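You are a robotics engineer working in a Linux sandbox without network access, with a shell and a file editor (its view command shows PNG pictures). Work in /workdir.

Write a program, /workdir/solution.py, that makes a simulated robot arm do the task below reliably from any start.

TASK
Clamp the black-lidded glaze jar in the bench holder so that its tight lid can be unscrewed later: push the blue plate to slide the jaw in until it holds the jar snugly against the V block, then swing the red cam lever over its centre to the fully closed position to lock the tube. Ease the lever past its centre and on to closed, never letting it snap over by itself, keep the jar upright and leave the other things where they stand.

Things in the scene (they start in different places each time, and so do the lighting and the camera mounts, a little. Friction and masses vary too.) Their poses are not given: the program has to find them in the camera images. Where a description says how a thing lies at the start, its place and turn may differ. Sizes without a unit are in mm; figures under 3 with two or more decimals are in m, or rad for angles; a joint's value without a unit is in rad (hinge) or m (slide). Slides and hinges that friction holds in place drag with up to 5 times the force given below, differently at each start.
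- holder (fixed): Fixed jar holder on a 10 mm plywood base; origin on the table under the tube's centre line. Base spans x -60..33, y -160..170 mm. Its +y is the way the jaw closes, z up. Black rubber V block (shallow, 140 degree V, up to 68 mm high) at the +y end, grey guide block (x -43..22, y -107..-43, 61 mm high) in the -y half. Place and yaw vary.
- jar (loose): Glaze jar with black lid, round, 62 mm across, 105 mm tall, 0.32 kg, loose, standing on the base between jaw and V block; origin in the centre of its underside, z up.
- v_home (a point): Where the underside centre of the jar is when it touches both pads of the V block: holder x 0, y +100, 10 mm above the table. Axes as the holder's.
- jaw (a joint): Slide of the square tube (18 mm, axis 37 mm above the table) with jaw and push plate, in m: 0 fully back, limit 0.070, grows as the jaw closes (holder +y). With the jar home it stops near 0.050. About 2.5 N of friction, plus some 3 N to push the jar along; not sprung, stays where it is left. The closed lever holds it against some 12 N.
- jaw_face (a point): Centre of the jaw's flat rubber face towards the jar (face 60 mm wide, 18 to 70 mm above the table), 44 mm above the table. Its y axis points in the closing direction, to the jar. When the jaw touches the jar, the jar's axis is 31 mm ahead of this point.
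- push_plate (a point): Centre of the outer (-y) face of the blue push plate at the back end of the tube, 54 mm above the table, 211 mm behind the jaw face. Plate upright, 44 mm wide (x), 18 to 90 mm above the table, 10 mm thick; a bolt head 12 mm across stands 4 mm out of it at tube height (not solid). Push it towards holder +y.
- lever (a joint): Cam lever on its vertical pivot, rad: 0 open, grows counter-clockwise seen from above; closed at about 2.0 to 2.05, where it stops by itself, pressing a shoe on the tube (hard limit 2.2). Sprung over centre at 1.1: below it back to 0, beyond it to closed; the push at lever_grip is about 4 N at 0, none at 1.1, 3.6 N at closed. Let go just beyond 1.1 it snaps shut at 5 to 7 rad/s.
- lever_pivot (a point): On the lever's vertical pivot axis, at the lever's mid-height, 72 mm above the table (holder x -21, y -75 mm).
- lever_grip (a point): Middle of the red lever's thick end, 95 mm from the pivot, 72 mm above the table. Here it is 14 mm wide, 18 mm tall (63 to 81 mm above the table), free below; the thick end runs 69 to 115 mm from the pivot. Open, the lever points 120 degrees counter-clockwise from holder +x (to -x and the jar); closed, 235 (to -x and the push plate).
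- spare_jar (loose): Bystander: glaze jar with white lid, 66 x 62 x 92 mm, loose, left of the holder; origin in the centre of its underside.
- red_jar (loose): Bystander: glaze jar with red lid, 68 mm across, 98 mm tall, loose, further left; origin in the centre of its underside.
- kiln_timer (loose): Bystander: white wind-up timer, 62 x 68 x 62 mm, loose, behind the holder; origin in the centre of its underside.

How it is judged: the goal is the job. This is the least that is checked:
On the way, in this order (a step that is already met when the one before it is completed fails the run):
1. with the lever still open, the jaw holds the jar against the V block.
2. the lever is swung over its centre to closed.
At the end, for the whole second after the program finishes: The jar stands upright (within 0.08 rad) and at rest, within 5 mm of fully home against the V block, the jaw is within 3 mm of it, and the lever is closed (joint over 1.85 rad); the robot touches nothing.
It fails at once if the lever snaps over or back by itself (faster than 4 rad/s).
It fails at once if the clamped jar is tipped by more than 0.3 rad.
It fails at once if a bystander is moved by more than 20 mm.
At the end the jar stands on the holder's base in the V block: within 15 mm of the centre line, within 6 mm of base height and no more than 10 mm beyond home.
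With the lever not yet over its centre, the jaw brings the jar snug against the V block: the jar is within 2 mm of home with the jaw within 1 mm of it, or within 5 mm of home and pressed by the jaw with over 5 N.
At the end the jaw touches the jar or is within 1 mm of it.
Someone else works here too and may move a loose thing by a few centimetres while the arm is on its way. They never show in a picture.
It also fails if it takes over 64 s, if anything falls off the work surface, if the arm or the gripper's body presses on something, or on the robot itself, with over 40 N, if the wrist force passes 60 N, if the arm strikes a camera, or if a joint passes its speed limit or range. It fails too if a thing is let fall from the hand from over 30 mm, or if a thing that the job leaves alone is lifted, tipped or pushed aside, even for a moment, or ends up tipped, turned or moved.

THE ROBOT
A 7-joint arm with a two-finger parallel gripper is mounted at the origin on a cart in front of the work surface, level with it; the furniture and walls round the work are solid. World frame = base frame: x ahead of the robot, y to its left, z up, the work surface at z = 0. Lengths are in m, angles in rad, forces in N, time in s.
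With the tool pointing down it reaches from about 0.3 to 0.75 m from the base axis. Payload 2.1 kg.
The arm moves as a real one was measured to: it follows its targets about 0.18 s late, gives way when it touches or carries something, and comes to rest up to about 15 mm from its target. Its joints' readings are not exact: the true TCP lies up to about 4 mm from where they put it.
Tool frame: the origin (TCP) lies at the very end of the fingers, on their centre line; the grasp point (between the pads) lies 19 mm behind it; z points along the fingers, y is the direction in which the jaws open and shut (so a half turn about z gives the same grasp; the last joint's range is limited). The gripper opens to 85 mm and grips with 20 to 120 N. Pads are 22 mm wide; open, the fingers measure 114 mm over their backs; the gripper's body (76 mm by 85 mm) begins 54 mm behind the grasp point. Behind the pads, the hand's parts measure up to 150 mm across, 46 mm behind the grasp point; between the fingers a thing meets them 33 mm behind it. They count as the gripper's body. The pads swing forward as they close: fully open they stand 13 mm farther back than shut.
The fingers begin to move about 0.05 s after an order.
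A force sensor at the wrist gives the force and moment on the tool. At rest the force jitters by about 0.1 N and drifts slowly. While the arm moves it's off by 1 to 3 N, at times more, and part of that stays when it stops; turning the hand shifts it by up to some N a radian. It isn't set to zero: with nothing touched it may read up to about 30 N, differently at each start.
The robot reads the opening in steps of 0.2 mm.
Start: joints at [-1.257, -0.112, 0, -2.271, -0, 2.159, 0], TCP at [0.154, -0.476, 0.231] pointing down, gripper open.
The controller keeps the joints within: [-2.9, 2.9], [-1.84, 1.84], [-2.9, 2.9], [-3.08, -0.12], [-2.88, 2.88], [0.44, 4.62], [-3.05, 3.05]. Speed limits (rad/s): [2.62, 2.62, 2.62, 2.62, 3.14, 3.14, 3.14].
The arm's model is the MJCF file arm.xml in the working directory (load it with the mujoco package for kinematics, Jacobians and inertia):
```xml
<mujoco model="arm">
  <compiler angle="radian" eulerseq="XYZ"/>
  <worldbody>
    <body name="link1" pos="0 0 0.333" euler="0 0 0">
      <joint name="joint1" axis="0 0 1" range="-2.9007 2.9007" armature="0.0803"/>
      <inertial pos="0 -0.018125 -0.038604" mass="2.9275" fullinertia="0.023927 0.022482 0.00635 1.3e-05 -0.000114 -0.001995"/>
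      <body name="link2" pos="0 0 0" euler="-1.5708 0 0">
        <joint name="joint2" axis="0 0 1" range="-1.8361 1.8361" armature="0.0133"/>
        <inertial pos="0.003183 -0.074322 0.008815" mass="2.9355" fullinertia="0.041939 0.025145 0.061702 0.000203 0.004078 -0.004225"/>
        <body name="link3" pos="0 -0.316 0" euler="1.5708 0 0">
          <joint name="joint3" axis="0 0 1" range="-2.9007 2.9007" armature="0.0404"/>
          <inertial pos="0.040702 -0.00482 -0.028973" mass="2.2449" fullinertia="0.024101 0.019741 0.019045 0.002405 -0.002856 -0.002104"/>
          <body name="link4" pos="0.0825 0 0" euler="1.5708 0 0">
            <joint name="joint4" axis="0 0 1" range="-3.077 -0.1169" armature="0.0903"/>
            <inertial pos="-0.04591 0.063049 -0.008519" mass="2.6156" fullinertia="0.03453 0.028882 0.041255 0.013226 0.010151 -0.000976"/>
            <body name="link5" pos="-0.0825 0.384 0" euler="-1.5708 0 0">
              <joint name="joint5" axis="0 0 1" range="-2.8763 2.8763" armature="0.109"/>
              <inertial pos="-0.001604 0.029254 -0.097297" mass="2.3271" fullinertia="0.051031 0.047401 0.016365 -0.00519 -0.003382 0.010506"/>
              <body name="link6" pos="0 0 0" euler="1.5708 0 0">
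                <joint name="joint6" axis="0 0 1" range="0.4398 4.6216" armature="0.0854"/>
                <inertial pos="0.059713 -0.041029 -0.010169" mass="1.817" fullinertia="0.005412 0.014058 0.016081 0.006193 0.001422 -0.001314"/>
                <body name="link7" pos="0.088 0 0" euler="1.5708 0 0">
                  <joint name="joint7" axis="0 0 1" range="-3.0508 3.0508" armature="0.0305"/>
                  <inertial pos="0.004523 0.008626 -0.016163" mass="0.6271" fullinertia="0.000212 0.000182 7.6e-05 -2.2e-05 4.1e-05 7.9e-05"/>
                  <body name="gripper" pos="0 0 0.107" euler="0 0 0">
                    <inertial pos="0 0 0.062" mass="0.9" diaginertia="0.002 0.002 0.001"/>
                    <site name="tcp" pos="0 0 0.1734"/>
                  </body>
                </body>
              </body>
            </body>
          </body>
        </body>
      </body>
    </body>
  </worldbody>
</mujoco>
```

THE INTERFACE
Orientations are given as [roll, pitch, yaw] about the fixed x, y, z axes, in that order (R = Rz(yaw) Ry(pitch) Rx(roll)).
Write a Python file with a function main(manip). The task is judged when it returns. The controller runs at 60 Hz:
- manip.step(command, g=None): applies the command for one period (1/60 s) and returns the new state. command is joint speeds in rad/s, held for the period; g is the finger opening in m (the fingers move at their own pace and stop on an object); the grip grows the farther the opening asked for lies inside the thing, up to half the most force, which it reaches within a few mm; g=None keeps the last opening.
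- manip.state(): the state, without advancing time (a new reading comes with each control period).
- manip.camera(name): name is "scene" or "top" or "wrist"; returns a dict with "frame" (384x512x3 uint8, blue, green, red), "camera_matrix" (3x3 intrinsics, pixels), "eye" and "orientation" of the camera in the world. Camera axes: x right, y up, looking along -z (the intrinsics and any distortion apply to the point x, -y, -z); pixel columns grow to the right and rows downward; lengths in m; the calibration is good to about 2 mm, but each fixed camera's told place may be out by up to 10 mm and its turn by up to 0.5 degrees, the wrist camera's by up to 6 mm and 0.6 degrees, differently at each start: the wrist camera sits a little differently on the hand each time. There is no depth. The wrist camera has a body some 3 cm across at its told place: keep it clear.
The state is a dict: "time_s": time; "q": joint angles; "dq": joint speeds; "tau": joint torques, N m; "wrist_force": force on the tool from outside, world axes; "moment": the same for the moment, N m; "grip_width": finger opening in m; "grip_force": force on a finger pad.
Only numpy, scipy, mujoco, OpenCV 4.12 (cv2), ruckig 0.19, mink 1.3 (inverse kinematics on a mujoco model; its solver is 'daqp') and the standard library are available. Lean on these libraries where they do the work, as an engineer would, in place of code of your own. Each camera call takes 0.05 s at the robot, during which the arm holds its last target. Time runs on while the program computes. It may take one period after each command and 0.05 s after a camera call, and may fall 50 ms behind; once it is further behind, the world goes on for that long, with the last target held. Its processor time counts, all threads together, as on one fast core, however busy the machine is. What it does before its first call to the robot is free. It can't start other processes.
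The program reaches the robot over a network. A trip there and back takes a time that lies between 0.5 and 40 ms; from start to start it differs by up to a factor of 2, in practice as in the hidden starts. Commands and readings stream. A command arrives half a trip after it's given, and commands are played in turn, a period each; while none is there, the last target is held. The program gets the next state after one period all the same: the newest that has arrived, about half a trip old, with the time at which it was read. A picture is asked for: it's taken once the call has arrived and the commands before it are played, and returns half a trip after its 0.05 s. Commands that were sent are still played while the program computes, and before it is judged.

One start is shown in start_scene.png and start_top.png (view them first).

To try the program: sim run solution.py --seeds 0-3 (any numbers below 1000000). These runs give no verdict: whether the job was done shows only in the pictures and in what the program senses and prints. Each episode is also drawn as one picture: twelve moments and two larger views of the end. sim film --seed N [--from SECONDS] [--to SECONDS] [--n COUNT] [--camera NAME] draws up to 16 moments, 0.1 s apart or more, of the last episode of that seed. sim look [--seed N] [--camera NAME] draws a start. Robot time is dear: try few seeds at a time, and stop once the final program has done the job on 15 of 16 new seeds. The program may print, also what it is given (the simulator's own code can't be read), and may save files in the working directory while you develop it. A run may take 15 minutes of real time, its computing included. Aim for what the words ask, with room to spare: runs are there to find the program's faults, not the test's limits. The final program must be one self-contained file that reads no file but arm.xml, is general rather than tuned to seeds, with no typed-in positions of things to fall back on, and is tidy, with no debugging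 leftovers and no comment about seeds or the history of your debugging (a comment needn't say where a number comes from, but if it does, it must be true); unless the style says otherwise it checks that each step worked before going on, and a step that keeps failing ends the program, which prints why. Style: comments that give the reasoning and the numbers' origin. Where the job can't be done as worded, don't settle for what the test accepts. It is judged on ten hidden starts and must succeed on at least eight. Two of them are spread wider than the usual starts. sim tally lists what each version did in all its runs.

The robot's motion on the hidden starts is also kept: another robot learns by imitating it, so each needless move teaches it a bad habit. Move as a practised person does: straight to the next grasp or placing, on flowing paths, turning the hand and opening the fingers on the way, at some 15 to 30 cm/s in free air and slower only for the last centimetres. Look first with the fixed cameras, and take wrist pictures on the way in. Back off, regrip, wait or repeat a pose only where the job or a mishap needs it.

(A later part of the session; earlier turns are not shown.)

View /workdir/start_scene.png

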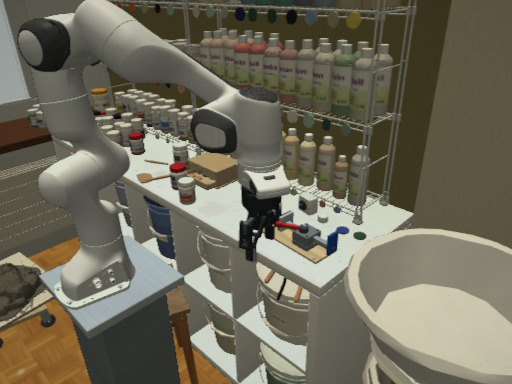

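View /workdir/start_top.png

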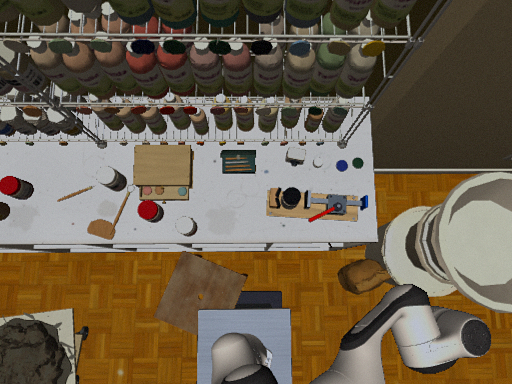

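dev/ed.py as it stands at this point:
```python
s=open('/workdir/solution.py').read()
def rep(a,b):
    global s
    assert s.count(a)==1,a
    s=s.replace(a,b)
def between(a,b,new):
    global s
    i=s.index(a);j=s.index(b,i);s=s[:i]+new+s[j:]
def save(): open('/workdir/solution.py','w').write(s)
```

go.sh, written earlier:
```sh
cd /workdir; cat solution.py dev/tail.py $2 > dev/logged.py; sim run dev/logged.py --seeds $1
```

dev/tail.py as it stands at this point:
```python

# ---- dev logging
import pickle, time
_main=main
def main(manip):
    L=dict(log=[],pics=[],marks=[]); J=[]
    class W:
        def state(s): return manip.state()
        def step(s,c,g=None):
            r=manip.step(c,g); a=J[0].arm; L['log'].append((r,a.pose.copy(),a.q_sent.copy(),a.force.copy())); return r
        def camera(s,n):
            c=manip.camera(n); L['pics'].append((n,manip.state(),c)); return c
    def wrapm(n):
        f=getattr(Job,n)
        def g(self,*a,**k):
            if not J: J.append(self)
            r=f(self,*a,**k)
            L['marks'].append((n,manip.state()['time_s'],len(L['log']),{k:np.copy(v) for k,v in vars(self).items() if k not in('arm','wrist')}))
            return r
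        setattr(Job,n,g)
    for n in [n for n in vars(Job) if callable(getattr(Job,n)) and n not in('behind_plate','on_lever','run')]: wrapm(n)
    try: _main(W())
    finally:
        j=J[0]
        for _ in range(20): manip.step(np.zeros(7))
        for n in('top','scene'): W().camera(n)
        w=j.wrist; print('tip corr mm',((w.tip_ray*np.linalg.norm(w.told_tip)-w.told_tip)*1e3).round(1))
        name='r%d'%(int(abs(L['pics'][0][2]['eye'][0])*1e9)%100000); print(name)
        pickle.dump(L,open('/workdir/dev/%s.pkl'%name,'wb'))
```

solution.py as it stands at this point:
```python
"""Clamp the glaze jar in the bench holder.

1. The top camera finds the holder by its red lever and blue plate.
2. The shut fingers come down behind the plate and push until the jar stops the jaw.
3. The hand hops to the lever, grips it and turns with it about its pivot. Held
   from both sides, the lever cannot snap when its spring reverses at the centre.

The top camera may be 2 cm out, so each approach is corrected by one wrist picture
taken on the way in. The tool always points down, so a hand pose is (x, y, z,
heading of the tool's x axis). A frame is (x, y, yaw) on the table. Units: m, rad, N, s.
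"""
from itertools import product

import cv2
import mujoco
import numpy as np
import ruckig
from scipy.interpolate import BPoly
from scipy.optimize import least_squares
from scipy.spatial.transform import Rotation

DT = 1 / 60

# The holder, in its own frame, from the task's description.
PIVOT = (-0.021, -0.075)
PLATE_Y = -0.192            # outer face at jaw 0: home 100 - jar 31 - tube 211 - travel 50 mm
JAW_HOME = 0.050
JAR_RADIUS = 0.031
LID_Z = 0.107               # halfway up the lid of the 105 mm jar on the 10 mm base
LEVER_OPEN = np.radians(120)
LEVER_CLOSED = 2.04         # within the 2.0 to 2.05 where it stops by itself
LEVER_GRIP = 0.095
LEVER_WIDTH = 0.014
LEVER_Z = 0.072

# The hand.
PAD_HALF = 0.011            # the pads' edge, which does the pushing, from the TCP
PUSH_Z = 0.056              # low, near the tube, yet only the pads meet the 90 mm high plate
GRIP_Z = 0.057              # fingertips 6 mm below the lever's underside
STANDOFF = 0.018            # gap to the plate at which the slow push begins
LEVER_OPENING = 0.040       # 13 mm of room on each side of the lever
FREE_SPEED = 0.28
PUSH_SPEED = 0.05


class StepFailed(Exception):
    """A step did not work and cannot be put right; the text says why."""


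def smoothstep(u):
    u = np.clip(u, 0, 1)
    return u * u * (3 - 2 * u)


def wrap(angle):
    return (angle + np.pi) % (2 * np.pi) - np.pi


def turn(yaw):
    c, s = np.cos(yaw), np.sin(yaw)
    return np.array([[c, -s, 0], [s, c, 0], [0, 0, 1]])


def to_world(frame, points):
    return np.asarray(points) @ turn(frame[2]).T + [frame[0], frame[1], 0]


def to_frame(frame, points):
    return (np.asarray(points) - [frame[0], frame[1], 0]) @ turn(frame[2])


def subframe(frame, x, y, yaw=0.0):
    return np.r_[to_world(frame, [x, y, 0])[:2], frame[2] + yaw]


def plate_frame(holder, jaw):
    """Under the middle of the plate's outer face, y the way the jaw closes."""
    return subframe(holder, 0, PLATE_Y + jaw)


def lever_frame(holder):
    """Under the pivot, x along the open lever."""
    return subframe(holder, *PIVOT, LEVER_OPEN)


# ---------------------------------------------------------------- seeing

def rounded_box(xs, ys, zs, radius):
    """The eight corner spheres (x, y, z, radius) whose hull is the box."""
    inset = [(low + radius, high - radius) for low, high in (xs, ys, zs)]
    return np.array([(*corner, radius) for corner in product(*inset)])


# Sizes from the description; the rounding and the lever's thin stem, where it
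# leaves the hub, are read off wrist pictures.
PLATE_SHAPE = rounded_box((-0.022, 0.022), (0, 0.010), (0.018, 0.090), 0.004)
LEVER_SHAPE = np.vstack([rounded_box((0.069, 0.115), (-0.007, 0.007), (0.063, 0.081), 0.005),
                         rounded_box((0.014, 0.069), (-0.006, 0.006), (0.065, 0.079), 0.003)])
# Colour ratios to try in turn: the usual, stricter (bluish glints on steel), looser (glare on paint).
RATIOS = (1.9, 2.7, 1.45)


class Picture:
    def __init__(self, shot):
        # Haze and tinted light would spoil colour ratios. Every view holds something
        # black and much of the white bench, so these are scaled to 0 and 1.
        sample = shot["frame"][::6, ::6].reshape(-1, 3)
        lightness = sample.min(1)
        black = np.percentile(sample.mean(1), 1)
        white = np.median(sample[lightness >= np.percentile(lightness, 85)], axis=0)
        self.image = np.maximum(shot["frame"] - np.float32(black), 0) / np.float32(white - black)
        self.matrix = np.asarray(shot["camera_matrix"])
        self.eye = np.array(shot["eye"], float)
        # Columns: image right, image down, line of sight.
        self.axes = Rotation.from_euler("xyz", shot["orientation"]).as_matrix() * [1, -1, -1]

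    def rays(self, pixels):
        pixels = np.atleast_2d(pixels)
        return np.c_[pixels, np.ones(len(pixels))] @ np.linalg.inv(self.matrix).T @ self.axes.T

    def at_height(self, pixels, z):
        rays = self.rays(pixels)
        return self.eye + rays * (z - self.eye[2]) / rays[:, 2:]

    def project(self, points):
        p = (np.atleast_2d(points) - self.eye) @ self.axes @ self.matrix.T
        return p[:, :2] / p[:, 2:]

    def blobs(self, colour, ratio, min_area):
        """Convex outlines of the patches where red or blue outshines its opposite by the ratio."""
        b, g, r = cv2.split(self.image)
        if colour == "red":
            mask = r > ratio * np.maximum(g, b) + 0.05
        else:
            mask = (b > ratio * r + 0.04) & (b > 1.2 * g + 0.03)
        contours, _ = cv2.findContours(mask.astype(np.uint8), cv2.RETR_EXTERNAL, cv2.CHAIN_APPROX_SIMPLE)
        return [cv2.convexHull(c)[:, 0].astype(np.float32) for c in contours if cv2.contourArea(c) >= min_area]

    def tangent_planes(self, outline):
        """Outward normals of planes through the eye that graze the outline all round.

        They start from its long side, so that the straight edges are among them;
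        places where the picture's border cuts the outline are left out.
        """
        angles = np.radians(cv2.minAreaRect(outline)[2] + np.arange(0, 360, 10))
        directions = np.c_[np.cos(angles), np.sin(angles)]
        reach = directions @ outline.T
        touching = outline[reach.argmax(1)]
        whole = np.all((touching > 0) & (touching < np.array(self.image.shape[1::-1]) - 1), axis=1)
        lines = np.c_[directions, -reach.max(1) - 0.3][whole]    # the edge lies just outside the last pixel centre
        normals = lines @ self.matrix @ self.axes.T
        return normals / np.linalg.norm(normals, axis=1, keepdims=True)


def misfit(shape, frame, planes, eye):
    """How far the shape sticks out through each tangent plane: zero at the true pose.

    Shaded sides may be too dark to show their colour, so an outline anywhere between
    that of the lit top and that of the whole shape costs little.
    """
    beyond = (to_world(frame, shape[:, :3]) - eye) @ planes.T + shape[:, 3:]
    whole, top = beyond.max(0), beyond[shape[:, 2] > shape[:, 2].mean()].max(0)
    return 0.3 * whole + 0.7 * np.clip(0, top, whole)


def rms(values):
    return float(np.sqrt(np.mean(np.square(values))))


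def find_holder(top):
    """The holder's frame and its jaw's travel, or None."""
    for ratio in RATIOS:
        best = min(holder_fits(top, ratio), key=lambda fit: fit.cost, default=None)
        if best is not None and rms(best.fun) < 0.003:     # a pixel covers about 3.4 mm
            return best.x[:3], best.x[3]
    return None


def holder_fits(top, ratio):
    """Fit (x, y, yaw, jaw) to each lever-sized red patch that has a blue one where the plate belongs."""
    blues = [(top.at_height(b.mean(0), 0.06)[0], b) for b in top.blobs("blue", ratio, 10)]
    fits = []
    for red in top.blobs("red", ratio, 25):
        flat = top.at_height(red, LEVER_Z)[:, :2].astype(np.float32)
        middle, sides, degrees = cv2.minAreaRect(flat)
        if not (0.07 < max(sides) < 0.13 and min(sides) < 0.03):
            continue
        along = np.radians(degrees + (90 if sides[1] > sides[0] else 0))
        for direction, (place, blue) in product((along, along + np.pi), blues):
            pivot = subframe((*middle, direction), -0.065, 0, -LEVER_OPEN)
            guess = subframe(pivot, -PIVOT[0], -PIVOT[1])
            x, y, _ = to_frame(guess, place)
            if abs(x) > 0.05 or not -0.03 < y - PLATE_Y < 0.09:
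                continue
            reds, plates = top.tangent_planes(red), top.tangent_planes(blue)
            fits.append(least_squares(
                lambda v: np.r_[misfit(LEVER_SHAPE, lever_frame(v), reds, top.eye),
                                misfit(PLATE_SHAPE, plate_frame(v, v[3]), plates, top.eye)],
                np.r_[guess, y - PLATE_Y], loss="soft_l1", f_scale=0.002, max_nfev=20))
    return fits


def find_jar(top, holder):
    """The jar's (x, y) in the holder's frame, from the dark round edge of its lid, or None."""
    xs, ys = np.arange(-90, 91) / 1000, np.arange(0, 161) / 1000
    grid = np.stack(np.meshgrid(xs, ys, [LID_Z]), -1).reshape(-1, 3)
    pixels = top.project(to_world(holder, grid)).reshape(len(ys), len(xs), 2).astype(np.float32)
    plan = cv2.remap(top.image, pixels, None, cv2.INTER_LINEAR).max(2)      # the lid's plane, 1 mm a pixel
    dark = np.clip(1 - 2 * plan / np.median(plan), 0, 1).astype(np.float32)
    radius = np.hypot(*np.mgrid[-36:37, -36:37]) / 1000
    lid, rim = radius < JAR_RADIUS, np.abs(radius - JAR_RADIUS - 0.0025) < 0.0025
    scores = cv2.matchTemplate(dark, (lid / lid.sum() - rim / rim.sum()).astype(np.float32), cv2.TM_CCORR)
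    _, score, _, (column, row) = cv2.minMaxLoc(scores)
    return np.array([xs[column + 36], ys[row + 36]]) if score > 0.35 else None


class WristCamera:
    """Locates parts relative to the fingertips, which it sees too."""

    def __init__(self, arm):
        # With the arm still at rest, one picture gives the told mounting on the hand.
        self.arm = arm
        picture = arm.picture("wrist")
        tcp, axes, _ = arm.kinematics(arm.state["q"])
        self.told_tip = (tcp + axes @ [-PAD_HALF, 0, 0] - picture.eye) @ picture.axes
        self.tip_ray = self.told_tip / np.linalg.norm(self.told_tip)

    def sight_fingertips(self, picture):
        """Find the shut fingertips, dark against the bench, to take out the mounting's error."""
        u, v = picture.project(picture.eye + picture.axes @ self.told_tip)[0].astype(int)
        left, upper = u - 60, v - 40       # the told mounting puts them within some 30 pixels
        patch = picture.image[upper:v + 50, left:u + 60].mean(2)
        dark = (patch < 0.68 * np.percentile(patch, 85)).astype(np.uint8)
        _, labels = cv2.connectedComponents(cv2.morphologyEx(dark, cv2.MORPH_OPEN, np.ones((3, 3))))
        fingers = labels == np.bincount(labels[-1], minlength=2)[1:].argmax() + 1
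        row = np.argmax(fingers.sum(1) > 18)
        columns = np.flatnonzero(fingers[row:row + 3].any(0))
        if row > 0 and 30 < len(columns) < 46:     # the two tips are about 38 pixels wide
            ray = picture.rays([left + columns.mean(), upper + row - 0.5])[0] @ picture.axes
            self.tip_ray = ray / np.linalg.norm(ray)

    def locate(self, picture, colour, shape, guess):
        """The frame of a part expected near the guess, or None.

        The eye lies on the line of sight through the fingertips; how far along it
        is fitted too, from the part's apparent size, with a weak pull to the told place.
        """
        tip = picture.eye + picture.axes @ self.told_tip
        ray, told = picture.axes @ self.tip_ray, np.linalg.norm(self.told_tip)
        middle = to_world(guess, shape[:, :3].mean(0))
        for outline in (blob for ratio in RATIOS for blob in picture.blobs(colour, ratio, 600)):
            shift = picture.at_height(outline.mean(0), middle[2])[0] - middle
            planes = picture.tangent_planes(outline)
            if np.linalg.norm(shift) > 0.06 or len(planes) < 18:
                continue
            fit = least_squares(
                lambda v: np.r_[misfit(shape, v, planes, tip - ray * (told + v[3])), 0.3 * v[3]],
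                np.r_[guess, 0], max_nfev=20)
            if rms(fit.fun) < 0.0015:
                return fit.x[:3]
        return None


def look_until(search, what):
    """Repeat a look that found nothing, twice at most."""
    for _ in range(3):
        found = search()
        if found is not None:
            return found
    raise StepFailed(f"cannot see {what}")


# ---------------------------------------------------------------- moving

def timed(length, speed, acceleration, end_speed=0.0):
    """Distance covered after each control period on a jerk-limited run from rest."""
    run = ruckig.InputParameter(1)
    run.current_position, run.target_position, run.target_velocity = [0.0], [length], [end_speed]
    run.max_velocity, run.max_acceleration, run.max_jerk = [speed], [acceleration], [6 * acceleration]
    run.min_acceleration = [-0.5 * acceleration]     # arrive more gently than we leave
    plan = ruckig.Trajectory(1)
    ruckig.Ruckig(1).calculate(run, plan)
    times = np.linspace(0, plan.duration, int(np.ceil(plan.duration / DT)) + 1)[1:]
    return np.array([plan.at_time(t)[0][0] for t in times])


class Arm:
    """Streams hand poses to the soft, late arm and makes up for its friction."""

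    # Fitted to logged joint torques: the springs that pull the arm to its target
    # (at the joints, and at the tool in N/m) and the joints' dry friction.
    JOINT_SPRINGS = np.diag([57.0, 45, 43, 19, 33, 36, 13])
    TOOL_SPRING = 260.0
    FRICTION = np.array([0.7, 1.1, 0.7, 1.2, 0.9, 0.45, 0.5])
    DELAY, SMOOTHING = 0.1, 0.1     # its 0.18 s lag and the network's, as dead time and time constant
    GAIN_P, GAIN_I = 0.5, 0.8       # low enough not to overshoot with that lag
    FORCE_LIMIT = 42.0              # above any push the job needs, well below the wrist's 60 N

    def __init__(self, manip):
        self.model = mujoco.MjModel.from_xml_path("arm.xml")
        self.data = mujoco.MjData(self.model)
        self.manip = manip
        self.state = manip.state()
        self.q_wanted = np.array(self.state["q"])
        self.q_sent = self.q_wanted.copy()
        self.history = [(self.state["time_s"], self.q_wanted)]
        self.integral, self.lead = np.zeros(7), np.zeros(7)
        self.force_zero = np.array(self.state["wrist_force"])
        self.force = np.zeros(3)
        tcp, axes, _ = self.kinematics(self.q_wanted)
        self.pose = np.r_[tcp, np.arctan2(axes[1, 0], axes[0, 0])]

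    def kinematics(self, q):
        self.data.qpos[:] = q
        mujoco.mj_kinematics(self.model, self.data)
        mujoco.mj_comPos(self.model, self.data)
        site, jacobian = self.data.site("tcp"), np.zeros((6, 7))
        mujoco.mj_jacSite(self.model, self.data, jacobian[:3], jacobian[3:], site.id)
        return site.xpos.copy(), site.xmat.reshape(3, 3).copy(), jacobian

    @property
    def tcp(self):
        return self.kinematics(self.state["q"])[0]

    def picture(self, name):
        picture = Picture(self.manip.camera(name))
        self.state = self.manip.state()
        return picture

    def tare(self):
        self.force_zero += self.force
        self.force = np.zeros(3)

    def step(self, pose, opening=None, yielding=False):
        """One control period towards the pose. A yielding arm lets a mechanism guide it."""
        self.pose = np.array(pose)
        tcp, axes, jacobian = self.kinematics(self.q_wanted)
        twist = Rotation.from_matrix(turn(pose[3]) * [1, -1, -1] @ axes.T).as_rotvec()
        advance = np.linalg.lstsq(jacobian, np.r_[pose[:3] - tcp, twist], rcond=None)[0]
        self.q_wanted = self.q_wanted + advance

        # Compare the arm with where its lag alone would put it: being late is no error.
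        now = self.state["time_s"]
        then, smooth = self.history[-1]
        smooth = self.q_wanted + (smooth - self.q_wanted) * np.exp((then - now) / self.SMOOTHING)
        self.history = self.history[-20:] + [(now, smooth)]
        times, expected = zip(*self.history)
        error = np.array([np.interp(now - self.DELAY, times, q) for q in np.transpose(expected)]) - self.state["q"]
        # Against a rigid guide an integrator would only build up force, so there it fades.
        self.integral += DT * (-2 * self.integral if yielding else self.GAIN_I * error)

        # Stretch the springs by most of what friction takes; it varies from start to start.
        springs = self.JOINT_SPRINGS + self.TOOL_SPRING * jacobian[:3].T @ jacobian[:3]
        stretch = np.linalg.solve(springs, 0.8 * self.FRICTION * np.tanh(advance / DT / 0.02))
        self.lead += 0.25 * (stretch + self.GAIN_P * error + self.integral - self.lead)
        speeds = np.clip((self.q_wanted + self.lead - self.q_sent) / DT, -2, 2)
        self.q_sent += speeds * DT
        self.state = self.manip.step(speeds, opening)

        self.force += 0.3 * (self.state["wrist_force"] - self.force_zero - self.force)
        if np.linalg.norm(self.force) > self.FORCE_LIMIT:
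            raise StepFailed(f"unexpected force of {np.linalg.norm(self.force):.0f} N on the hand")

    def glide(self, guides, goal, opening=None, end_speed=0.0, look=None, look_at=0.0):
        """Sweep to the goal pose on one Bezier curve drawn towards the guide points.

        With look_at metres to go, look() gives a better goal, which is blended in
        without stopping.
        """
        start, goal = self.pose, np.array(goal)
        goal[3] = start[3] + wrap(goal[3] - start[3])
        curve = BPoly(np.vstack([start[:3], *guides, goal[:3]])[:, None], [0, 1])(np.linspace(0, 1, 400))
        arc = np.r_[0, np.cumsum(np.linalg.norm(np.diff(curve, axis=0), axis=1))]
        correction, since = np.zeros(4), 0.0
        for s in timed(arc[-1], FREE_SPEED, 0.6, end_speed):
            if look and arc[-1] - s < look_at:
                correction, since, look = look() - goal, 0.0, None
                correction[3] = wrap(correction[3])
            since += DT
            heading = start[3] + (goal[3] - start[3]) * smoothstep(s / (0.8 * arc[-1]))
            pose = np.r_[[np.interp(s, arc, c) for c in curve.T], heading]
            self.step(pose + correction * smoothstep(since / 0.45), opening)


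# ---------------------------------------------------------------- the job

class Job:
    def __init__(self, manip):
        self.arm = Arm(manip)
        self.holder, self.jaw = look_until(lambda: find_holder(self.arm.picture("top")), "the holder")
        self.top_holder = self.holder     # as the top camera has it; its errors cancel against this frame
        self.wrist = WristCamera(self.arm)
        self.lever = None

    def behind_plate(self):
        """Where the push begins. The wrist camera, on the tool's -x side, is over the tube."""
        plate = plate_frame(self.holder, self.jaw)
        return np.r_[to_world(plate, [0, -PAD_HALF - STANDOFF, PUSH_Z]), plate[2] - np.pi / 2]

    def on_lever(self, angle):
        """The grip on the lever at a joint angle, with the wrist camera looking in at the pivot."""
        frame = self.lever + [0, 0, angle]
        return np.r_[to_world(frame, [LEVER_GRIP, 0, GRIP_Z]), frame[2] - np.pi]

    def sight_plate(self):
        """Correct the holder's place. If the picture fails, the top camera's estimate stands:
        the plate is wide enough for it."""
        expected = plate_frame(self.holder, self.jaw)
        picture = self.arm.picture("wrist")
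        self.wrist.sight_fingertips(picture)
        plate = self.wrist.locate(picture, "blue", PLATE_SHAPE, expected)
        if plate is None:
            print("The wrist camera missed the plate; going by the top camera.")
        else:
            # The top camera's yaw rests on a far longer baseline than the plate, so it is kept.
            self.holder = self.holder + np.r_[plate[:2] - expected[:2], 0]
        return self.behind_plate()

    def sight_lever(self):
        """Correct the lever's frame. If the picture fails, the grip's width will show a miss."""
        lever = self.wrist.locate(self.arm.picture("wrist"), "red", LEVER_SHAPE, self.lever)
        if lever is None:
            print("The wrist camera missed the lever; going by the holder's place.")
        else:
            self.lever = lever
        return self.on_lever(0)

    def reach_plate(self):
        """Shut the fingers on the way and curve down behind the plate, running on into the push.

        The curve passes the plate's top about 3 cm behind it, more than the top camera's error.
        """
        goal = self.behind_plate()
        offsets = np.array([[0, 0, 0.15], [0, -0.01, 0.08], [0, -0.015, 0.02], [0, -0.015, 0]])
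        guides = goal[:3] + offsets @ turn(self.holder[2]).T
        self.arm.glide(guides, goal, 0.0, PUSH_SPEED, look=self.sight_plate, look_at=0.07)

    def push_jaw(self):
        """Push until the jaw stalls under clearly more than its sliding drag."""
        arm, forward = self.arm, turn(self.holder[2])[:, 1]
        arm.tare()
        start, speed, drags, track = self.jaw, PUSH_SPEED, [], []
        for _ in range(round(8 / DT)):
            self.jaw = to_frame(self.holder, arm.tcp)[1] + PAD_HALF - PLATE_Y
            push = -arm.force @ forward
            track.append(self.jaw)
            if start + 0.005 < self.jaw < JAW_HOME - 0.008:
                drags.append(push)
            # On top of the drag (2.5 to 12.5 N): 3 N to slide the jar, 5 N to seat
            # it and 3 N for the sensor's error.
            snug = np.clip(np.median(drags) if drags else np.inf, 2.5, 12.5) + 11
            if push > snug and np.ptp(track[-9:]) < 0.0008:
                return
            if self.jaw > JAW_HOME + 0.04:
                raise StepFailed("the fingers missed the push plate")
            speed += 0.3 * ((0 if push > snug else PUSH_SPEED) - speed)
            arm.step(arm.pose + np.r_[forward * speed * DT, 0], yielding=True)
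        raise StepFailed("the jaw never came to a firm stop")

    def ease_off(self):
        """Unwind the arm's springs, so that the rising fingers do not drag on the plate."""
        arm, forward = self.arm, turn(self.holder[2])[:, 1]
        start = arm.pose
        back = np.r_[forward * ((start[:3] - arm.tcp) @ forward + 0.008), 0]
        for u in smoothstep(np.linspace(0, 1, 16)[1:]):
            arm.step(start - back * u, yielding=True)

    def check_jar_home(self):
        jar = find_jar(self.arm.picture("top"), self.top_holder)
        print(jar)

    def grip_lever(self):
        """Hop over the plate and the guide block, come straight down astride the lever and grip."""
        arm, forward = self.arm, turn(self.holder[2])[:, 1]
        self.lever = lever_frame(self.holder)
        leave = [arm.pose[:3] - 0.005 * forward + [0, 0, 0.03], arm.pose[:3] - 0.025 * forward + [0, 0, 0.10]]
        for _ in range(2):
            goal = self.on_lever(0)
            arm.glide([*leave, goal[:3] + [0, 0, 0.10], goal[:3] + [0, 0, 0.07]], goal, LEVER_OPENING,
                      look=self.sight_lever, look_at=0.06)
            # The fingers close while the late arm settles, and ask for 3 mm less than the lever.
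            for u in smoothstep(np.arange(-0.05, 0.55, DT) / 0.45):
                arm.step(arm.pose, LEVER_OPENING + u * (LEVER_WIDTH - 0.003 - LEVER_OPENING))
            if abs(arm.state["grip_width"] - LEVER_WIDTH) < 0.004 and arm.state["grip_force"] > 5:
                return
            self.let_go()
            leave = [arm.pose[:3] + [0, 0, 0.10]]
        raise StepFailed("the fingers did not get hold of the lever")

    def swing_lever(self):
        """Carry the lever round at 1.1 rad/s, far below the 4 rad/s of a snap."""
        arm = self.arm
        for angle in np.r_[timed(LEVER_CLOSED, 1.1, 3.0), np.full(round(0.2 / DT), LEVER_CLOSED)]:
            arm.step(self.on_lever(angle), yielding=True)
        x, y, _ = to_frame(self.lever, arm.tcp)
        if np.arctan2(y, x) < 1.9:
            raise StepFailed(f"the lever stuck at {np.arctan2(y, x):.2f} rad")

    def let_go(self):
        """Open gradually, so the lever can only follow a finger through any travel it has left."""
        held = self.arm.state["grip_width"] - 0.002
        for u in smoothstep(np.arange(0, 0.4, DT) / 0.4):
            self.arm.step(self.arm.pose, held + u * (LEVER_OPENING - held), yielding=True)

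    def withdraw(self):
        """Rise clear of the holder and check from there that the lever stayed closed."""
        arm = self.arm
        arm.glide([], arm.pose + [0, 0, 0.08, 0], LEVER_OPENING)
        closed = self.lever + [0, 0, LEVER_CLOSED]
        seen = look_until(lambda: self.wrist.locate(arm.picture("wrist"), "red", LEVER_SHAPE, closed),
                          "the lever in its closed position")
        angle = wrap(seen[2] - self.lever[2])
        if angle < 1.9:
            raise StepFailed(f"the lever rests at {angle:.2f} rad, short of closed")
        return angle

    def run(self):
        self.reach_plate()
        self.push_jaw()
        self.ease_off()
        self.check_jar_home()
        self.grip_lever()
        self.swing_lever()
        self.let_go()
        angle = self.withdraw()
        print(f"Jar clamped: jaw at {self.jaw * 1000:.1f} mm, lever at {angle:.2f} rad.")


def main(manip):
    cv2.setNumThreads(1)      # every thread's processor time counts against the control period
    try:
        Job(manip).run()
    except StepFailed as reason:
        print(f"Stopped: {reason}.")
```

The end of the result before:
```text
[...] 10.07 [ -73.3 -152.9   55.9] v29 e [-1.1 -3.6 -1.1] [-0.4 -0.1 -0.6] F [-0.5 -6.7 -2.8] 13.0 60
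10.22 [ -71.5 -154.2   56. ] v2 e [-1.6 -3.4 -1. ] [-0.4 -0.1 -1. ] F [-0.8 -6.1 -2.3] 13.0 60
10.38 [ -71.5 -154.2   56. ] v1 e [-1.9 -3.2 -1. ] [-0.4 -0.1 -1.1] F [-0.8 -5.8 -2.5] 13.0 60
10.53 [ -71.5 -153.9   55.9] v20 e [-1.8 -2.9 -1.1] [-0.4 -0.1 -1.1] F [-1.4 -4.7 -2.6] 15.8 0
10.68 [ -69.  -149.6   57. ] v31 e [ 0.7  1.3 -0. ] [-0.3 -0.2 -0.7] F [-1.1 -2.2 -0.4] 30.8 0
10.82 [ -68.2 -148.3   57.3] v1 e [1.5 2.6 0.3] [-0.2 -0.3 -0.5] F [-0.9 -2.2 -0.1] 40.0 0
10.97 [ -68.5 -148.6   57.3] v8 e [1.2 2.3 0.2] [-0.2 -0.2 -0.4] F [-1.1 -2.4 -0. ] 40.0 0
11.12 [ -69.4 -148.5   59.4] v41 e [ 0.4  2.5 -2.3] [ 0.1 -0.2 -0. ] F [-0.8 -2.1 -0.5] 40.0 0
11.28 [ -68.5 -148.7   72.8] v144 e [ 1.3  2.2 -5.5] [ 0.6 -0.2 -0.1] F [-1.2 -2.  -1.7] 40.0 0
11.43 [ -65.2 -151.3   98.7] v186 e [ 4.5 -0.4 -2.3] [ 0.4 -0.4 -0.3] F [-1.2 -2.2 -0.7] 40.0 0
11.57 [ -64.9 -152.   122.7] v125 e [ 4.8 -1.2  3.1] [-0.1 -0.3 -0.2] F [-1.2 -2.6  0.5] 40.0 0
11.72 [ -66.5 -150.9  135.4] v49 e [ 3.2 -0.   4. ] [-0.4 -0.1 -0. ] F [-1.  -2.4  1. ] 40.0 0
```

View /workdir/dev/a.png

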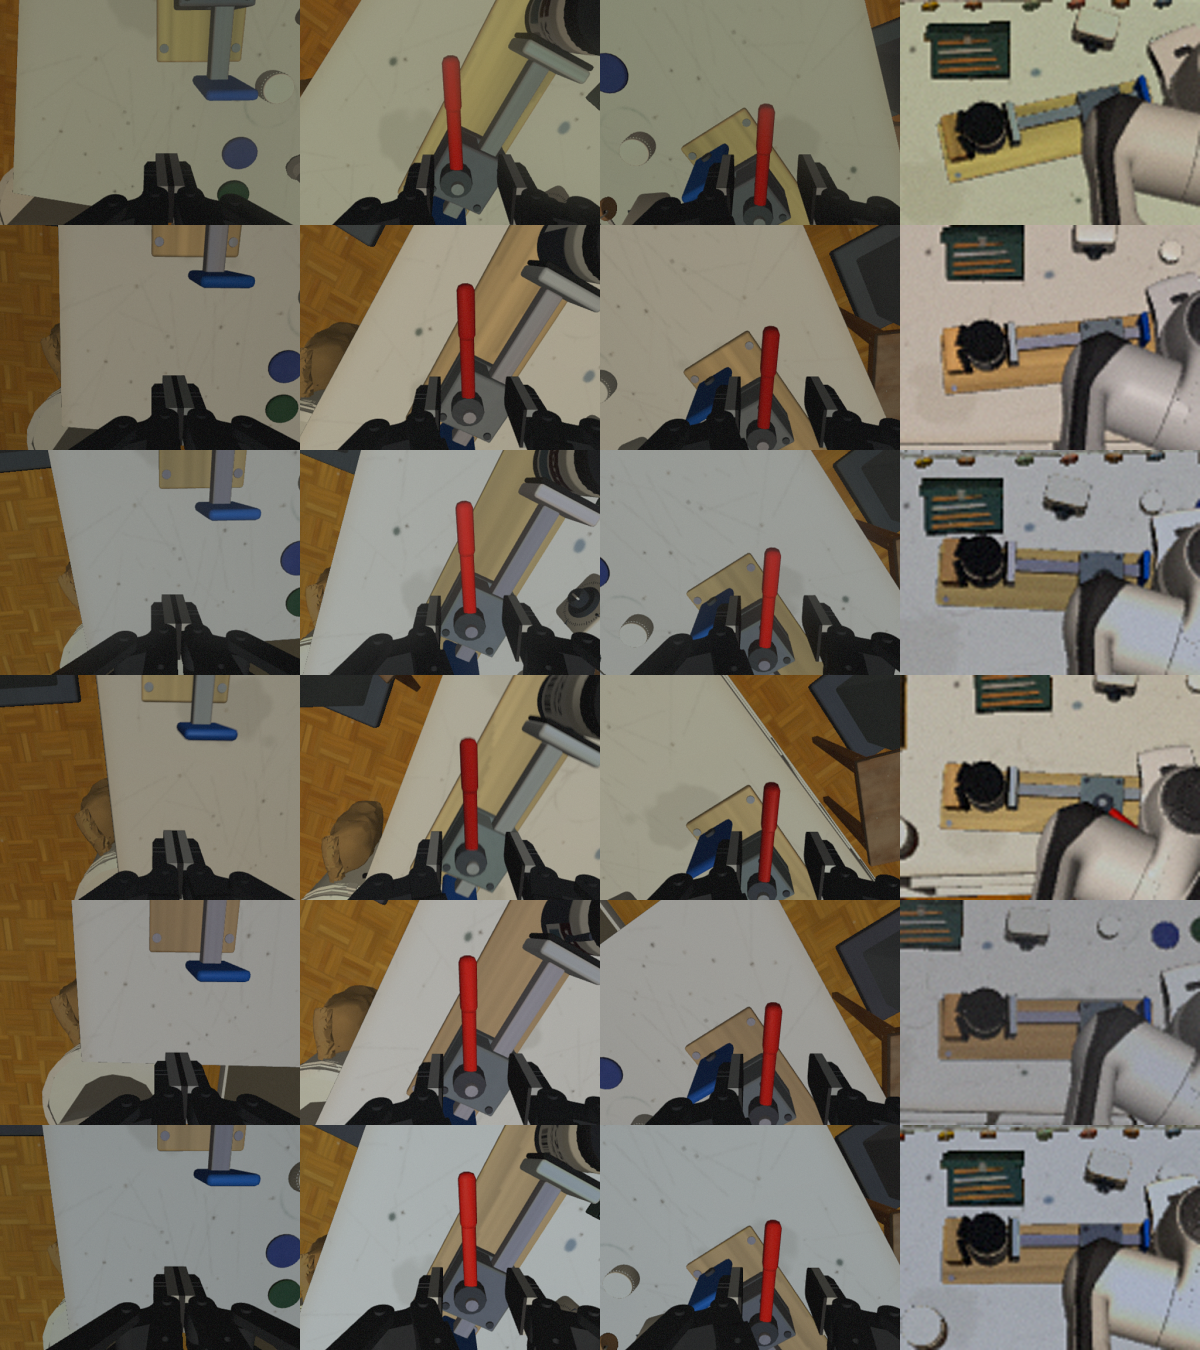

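```bash
cd /workdir/dev; python3 - <<'E'
from ed import *
between('    def check_jar_home','    def grip_lever','''    def see_jar(self):
        return find_jar(self.arm.picture("top"), self.top_holder)

    def over_plate(self):
        """Guide points that lift the fingers from behind the plate clear over its top."""
        return list(self.arm.pose[:3] + np.array([[0, -0.005, 0.03], [0, -0.025, 0.10]]) @ turn(self.holder[2]).T)

    def centre_jar(self, jar):
        """Take a jar that someone has moved aside by its top and slide it back onto the centre line."""
        print(f"The jar stands {abs(jar[0]) * 1000:.0f} mm off the centre line; sliding it back.")
        arm, heading = self.arm, self.arm.pose[3]
        grasp = to_world(self.holder, [*jar, JAR_GRIP_Z])
        arm.glide([*self.over_plate(), grasp + [0, 0, 0.15], grasp + [0, 0, 0.11], grasp + [0, 0, 0.07]],
                  np.r_[grasp, heading], FULLY_OPEN)
        arm.move_fingers(2 * JAR_RADIUS - 0.005, 0.55)
        if not arm.holds(2 * JAR_RADIUS):
            raise StepFailed("the fingers did not get hold of the moved jar")
        arm.glide([], np.r_[to_world(self.holder, [0, jar[1], JAR_GRIP_Z]), heading])
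        arm.move_fingers(arm.opening, 0.25)      # hold on until the late arm has arrived
        arm.move_fingers(FULLY_OPEN, 0.35)
        arm.glide([], arm.pose + [0, 0, 0.07, 0])

    def clamp_jar(self):
        """Push the jar home, with a glance at it from above just before and just after."""
        for attempt in range(3):
            self.reach_plate(self.sight_plate if attempt == 0 else None)
            jar = self.see_jar()
            if not off_centre(jar):
                self.push_jaw()
                self.ease_off()
                jar = self.see_jar()
                # The jaw's travel and the lid's place are each good to some 5 mm; either will do.
                home = abs(self.jaw - JAW_HOME) < 0.006 or (jar is not None and abs(jar[1] - JAR_HOME) < 0.006)
                if home and not off_centre(jar):
                    return
            if off_centre(jar):
                self.centre_jar(jar)
        raise StepFailed(f"the jar will not go home; the jaw stops at {self.jaw * 1000:.0f} mm")

''')
between('    def grip_lever','    def swing_lever','''    def grip_lever(self):
        """Hop over the plate and the guide block, come straight down astride the lever and grip."""
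        arm, leave = self.arm, self.over_plate()
        self.lever = lever_frame(self.holder)
        for _ in range(2):
            goal = self.on_lever(0)
            arm.glide([*leave, goal[:3] + [0, 0, 0.10], goal[:3] + [0, 0, 0.07]], goal, LEVER_OPENING,
                      look=self.sight_lever, look_at=0.06)
            # The fingers close while the late arm settles; 3 mm less than the lever gives a firm grip.
            arm.move_fingers(LEVER_WIDTH - 0.003, 0.6)
            if arm.holds(LEVER_WIDTH):
                return
            self.let_go()
            leave = [arm.pose[:3] + [0, 0, 0.10]]
        raise StepFailed("the fingers did not get hold of the lever")

''')
between('        held = self.arm.state','\n    def withdraw','        self.arm.move_fingers(LEVER_OPENING, 0.45, yielding=True)\n')
rep("        arm.glide([], arm.pose + [0, 0, 0.08, 0], LEVER_OPENING)","        arm.glide([], arm.pose + [0, 0, 0.07, 0])")
between("        self.reach_plate()\n","        self.grip_lever()","        self.clamp_jar()\n")
rep("def reach_plate(self):","def reach_plate(self, look):")
rep("look=self.sight_plate, look_at","look, look_at")
rep('''

# ---------------------------------------------------------------- the job
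''','''
    def move_fingers(self, opening, duration, yielding=False):
        """Ease the fingers to an opening, leaving them the last tenth of a second to catch up."""
        start = self.opening
        for u in smoothstep(np.arange(0, duration, DT) / (duration - 0.1)):
            self.step(self.pose, start + u * (opening - start), yielding)

    def holds(self, width):
        return abs(self.state["grip_width"] - width) < 0.005 and self.state["grip_force"] > 5


# ---------------------------------------------------------------- the job

def off_centre(jar):
    """Further than 10 mm aside, the jar could wedge on one 20 degree pad of the V, 4 mm short of home."""
    return jar is not None and abs(jar[0]) > 0.010

''')
rep("        self.pose = np.array(pose)\n","        self.pose = np.array(pose)\n        self.opening = self.opening if opening is None else opening\n")
rep("        self.force = np.zeros(3)\n        tcp, axes","        self.force = np.zeros(3)\n        self.opening = self.state[\"grip_width\"]\n        tcp, axes")
rep("JAR_RADIUS = 0.031\n","JAR_HOME = 0.100\nJAR_RADIUS = 0.031\n")
rep("STANDOFF =","JAR_GRIP_Z = 0.080          # fingertips above the 70 mm high jaw and V block\nFULLY_OPEN = 0.085\nSTANDOFF =")
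rep("LEVER_CLOSED = 2.04         # within the","LEVER_CLOSED = 2.025        # the middle of the")
save()
E
sed -i "s/('behind_plate','on_lever','run')/('behind_plate','on_lever','run','over_plate')/" tail.py
cat > mess.py <<'E'

def run(self,_run=Job.run):
    # displace the jar with the robot, then do the job
    arm=self.arm; dx=[-0.028,0.018,-0.0075][{86820:0,65312:1}.get(int(abs(arm.manip.camera('top')['eye'][0])*1e9)%100000,2)]
    self.reach_plate(self.sight_plate); jar=self.see_jar(); h=arm.pose[3]; g=to_world(self.holder,[*jar,JAR_GRIP_Z])
    arm.glide([*self.over_plate(),g+[0,0,.15],g+[0,0,.11],g+[0,0,.07]],np.r_[g,h],FULLY_OPEN); arm.move_fingers(.057,.55)
    arm.glide([],np.r_[to_world(self.holder,[dx,.08,JAR_GRIP_Z]),h]); arm.move_fingers(.057,1); arm.move_fingers(.085,.4)
    arm.glide([],arm.pose+[0,0,.1,0]); arm.glide([],np.r_[to_world(self.holder,[-.12,-.27,.19]),h]); print('displaced',self.see_jar())
    _run(self)
Job.run=run
E
cat >> an.py <<'E'
for f in fs:
    v=pickle.load(open(f,'rb'))['marks'][-1][3]
    if v['lever'].ndim:
        h=subframe(v['lever'],0,0,-LEVER_OPEN);h=subframe(h,-PIVOT[0],-PIVOT[1]);p=to_frame(h,to_world(plate_frame(v['holder'],v['jaw']),[0,0,0]))
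        print(f[13:],'stall relative to lever: x %.1f jaw %.1f'%(p[0]*1e3,(p[1]-PLATE_Y)*1e3))
E
python3 an.py 7 | grep stall; cd ..; sh dev/go.sh 1-3 dev/mess.py; python3 dev/an.py 3
```

```text
r57695.pkl stall relative to lever: x 3.1 jaw 51.2
r86820.pkl stall relative to lever: x 6.7 jaw 49.4
r50183.pkl stall relative to lever: x 3.1 jaw 50.5
r91444.pkl stall relative to lever: x 2.0 jaw 49.9
r65312.pkl stall relative to lever: x 4.4 jaw 47.3
r56857.pkl stall relative to lever: x 2.5 jaw 49.9
r36309.pkl stall relative to lever: x 4.0 jaw 46.6
seed 1: ran (30.89 s)
  peaks (forces smoothed over 0.04 s; joint_speed as a share of its limit): {'wrist_N': 26.47, 'joint_speed': 0.42}
  printed:
    displaced [-0.02   0.077]
    The jar stands 21 mm off the centre line; sliding it back.
    Jar clamped: jaw at 50.8 mm, lever at 1.98 rad.
    tip corr mm [-2.9  4.7 -0.5]
    r86820
seed 2: ran (30.72 s, 0.05 s of it while the program computed)
  peaks (forces smoothed over 0.04 s; joint_speed as a share of its limit): {'wrist_N': 26.41, 'joint_speed': 0.46}
  printed:
    displaced [0.02  0.078]
    The jar stands 20 mm off the centre line; sliding it back.
    Jar clamped: jaw at 45.0 mm, lever at 1.99 rad.
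    tip corr mm [ 2.   5.7 -1.1]
    r65312
seed 3: ran (23.31 s, 0.05 s of it while the program computed)
  peaks (forces smoothed over 0.04 s; joint_speed as a share of its limit): {'wrist_N': 20.22, 'joint_speed': 0.44}
  printed:
    displaced [-0.005  0.08 ]
    Jar clamped: jaw at 48.9 mm, lever at 1.98 rad.
    tip corr mm [ 1.7  2.9 -0.6]
    r50183
seed 1 drawn, picture: /workdir/pics/film_13_1.png
seed 2 drawn, picture: /workdir/pics/film_13_2.png
seed 3 drawn, picture: /workdir/pics/film_13_3.png
3 run
== r50183.pkl __init__@0.1 sight_plate@2.2 reach_plate@2.7 see_jar@2.8 see_jar@11.0 sight_plate@12.0 reach_plate@12.6 see_jar@12.6 push_jaw@14.4 ease_off@14.7 see_jar@14.8 clamp_jar@14.8 sight_lever@16.0 grip_lever@17.3 swing_lever@20.0 let_go@20.4 withdraw@21.5
 holder [527.8 -89.1  84. ] 8.9 jar [[-3.0, 92.0], [-3.0, 92.0], [-2.0, 92.0], [-5.0, 80.0], [-5.0, 80.0], [-2.0, 105.0], [-2.0, 105.0]]
 maxF sight_plate:2 reach_plate:2 see_jar:3 sight_plate:2 reach_plate:2 push_jaw:16 ease_off:19 sight_lever:12 grip_lever:6 swing_lever:10 let_go:5 withdraw:2
== r86820.pkl __init__@0.1 sight_plate@2.3 reach_plate@2.9 see_jar@3.0 see_jar@11.3 sight_plate@12.3 reach_plate@12.9 see_jar@12.9 centre_jar@18.0 reach_plate@20.0 see_jar@20.1 push_jaw@22.1 ease_off@22.3 see_jar@22.4 clamp_jar@22.4 sight_lever@23.6 grip_lever@24.9 swing_lever@27.6 let_go@28.1 withdraw@29.1
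 holder [554.4 -88.6 192.5] 11.6 jar [[-2.0, 89.0], [-2.0, 89.0], [-2.0, 89.0], [-20.0, 77.0], [-21.0, 77.0], [2.0, 75.0], [0.0, 96.0], [0.0, 96.0]]
 maxF sight_plate:2 reach_plate:2 see_jar:3 sight_plate:2 reach_plate:3 centre_jar:3 reach_plate:2 push_jaw:23 ease_off:26 sight_lever:16 grip_lever:5 swing_lever:9 let_go:5 withdraw:5
== r65312.pkl __init__@0.1 sight_plate@2.1 reach_plate@2.6 see_jar@2.7 see_jar@11.1 sight_plate@12.0 reach_plate@12.6 see_jar@12.7 centre_jar@17.8 reach_plate@19.8 see_jar@19.9 push_jaw@21.9 ease_off@22.1 see_jar@22.2 clamp_jar@22.2 sight_lever@23.4 grip_lever@24.7 swing_lever@27.4 let_go@27.9 withdraw@28.9
 holder [505.9 -34.1 -77.7] 3.3 jar [[-3.0, 85.0], [-3.0, 85.0], [-3.0, 85.0], [20.0, 78.0], [20.0, 78.0], [5.0, 76.0], [6.0, 97.0], [5.0, 96.0]]
 maxF sight_plate:2 reach_plate:1 see_jar:3 sight_plate:3 reach_plate:3 centre_jar:3 reach_plate:3 push_jaw:22 ease_off:26 sight_lever:15 grip_lever:7 swing_lever:9 let_go:6 withdraw:3
r50183.pkl stall relative to lever: x 2.4 jaw 50.0
r86820.pkl stall relative to lever: x 2.7 jaw 49.6
r65312.pkl stall relative to lever: x 4.2 jaw 44.4
```

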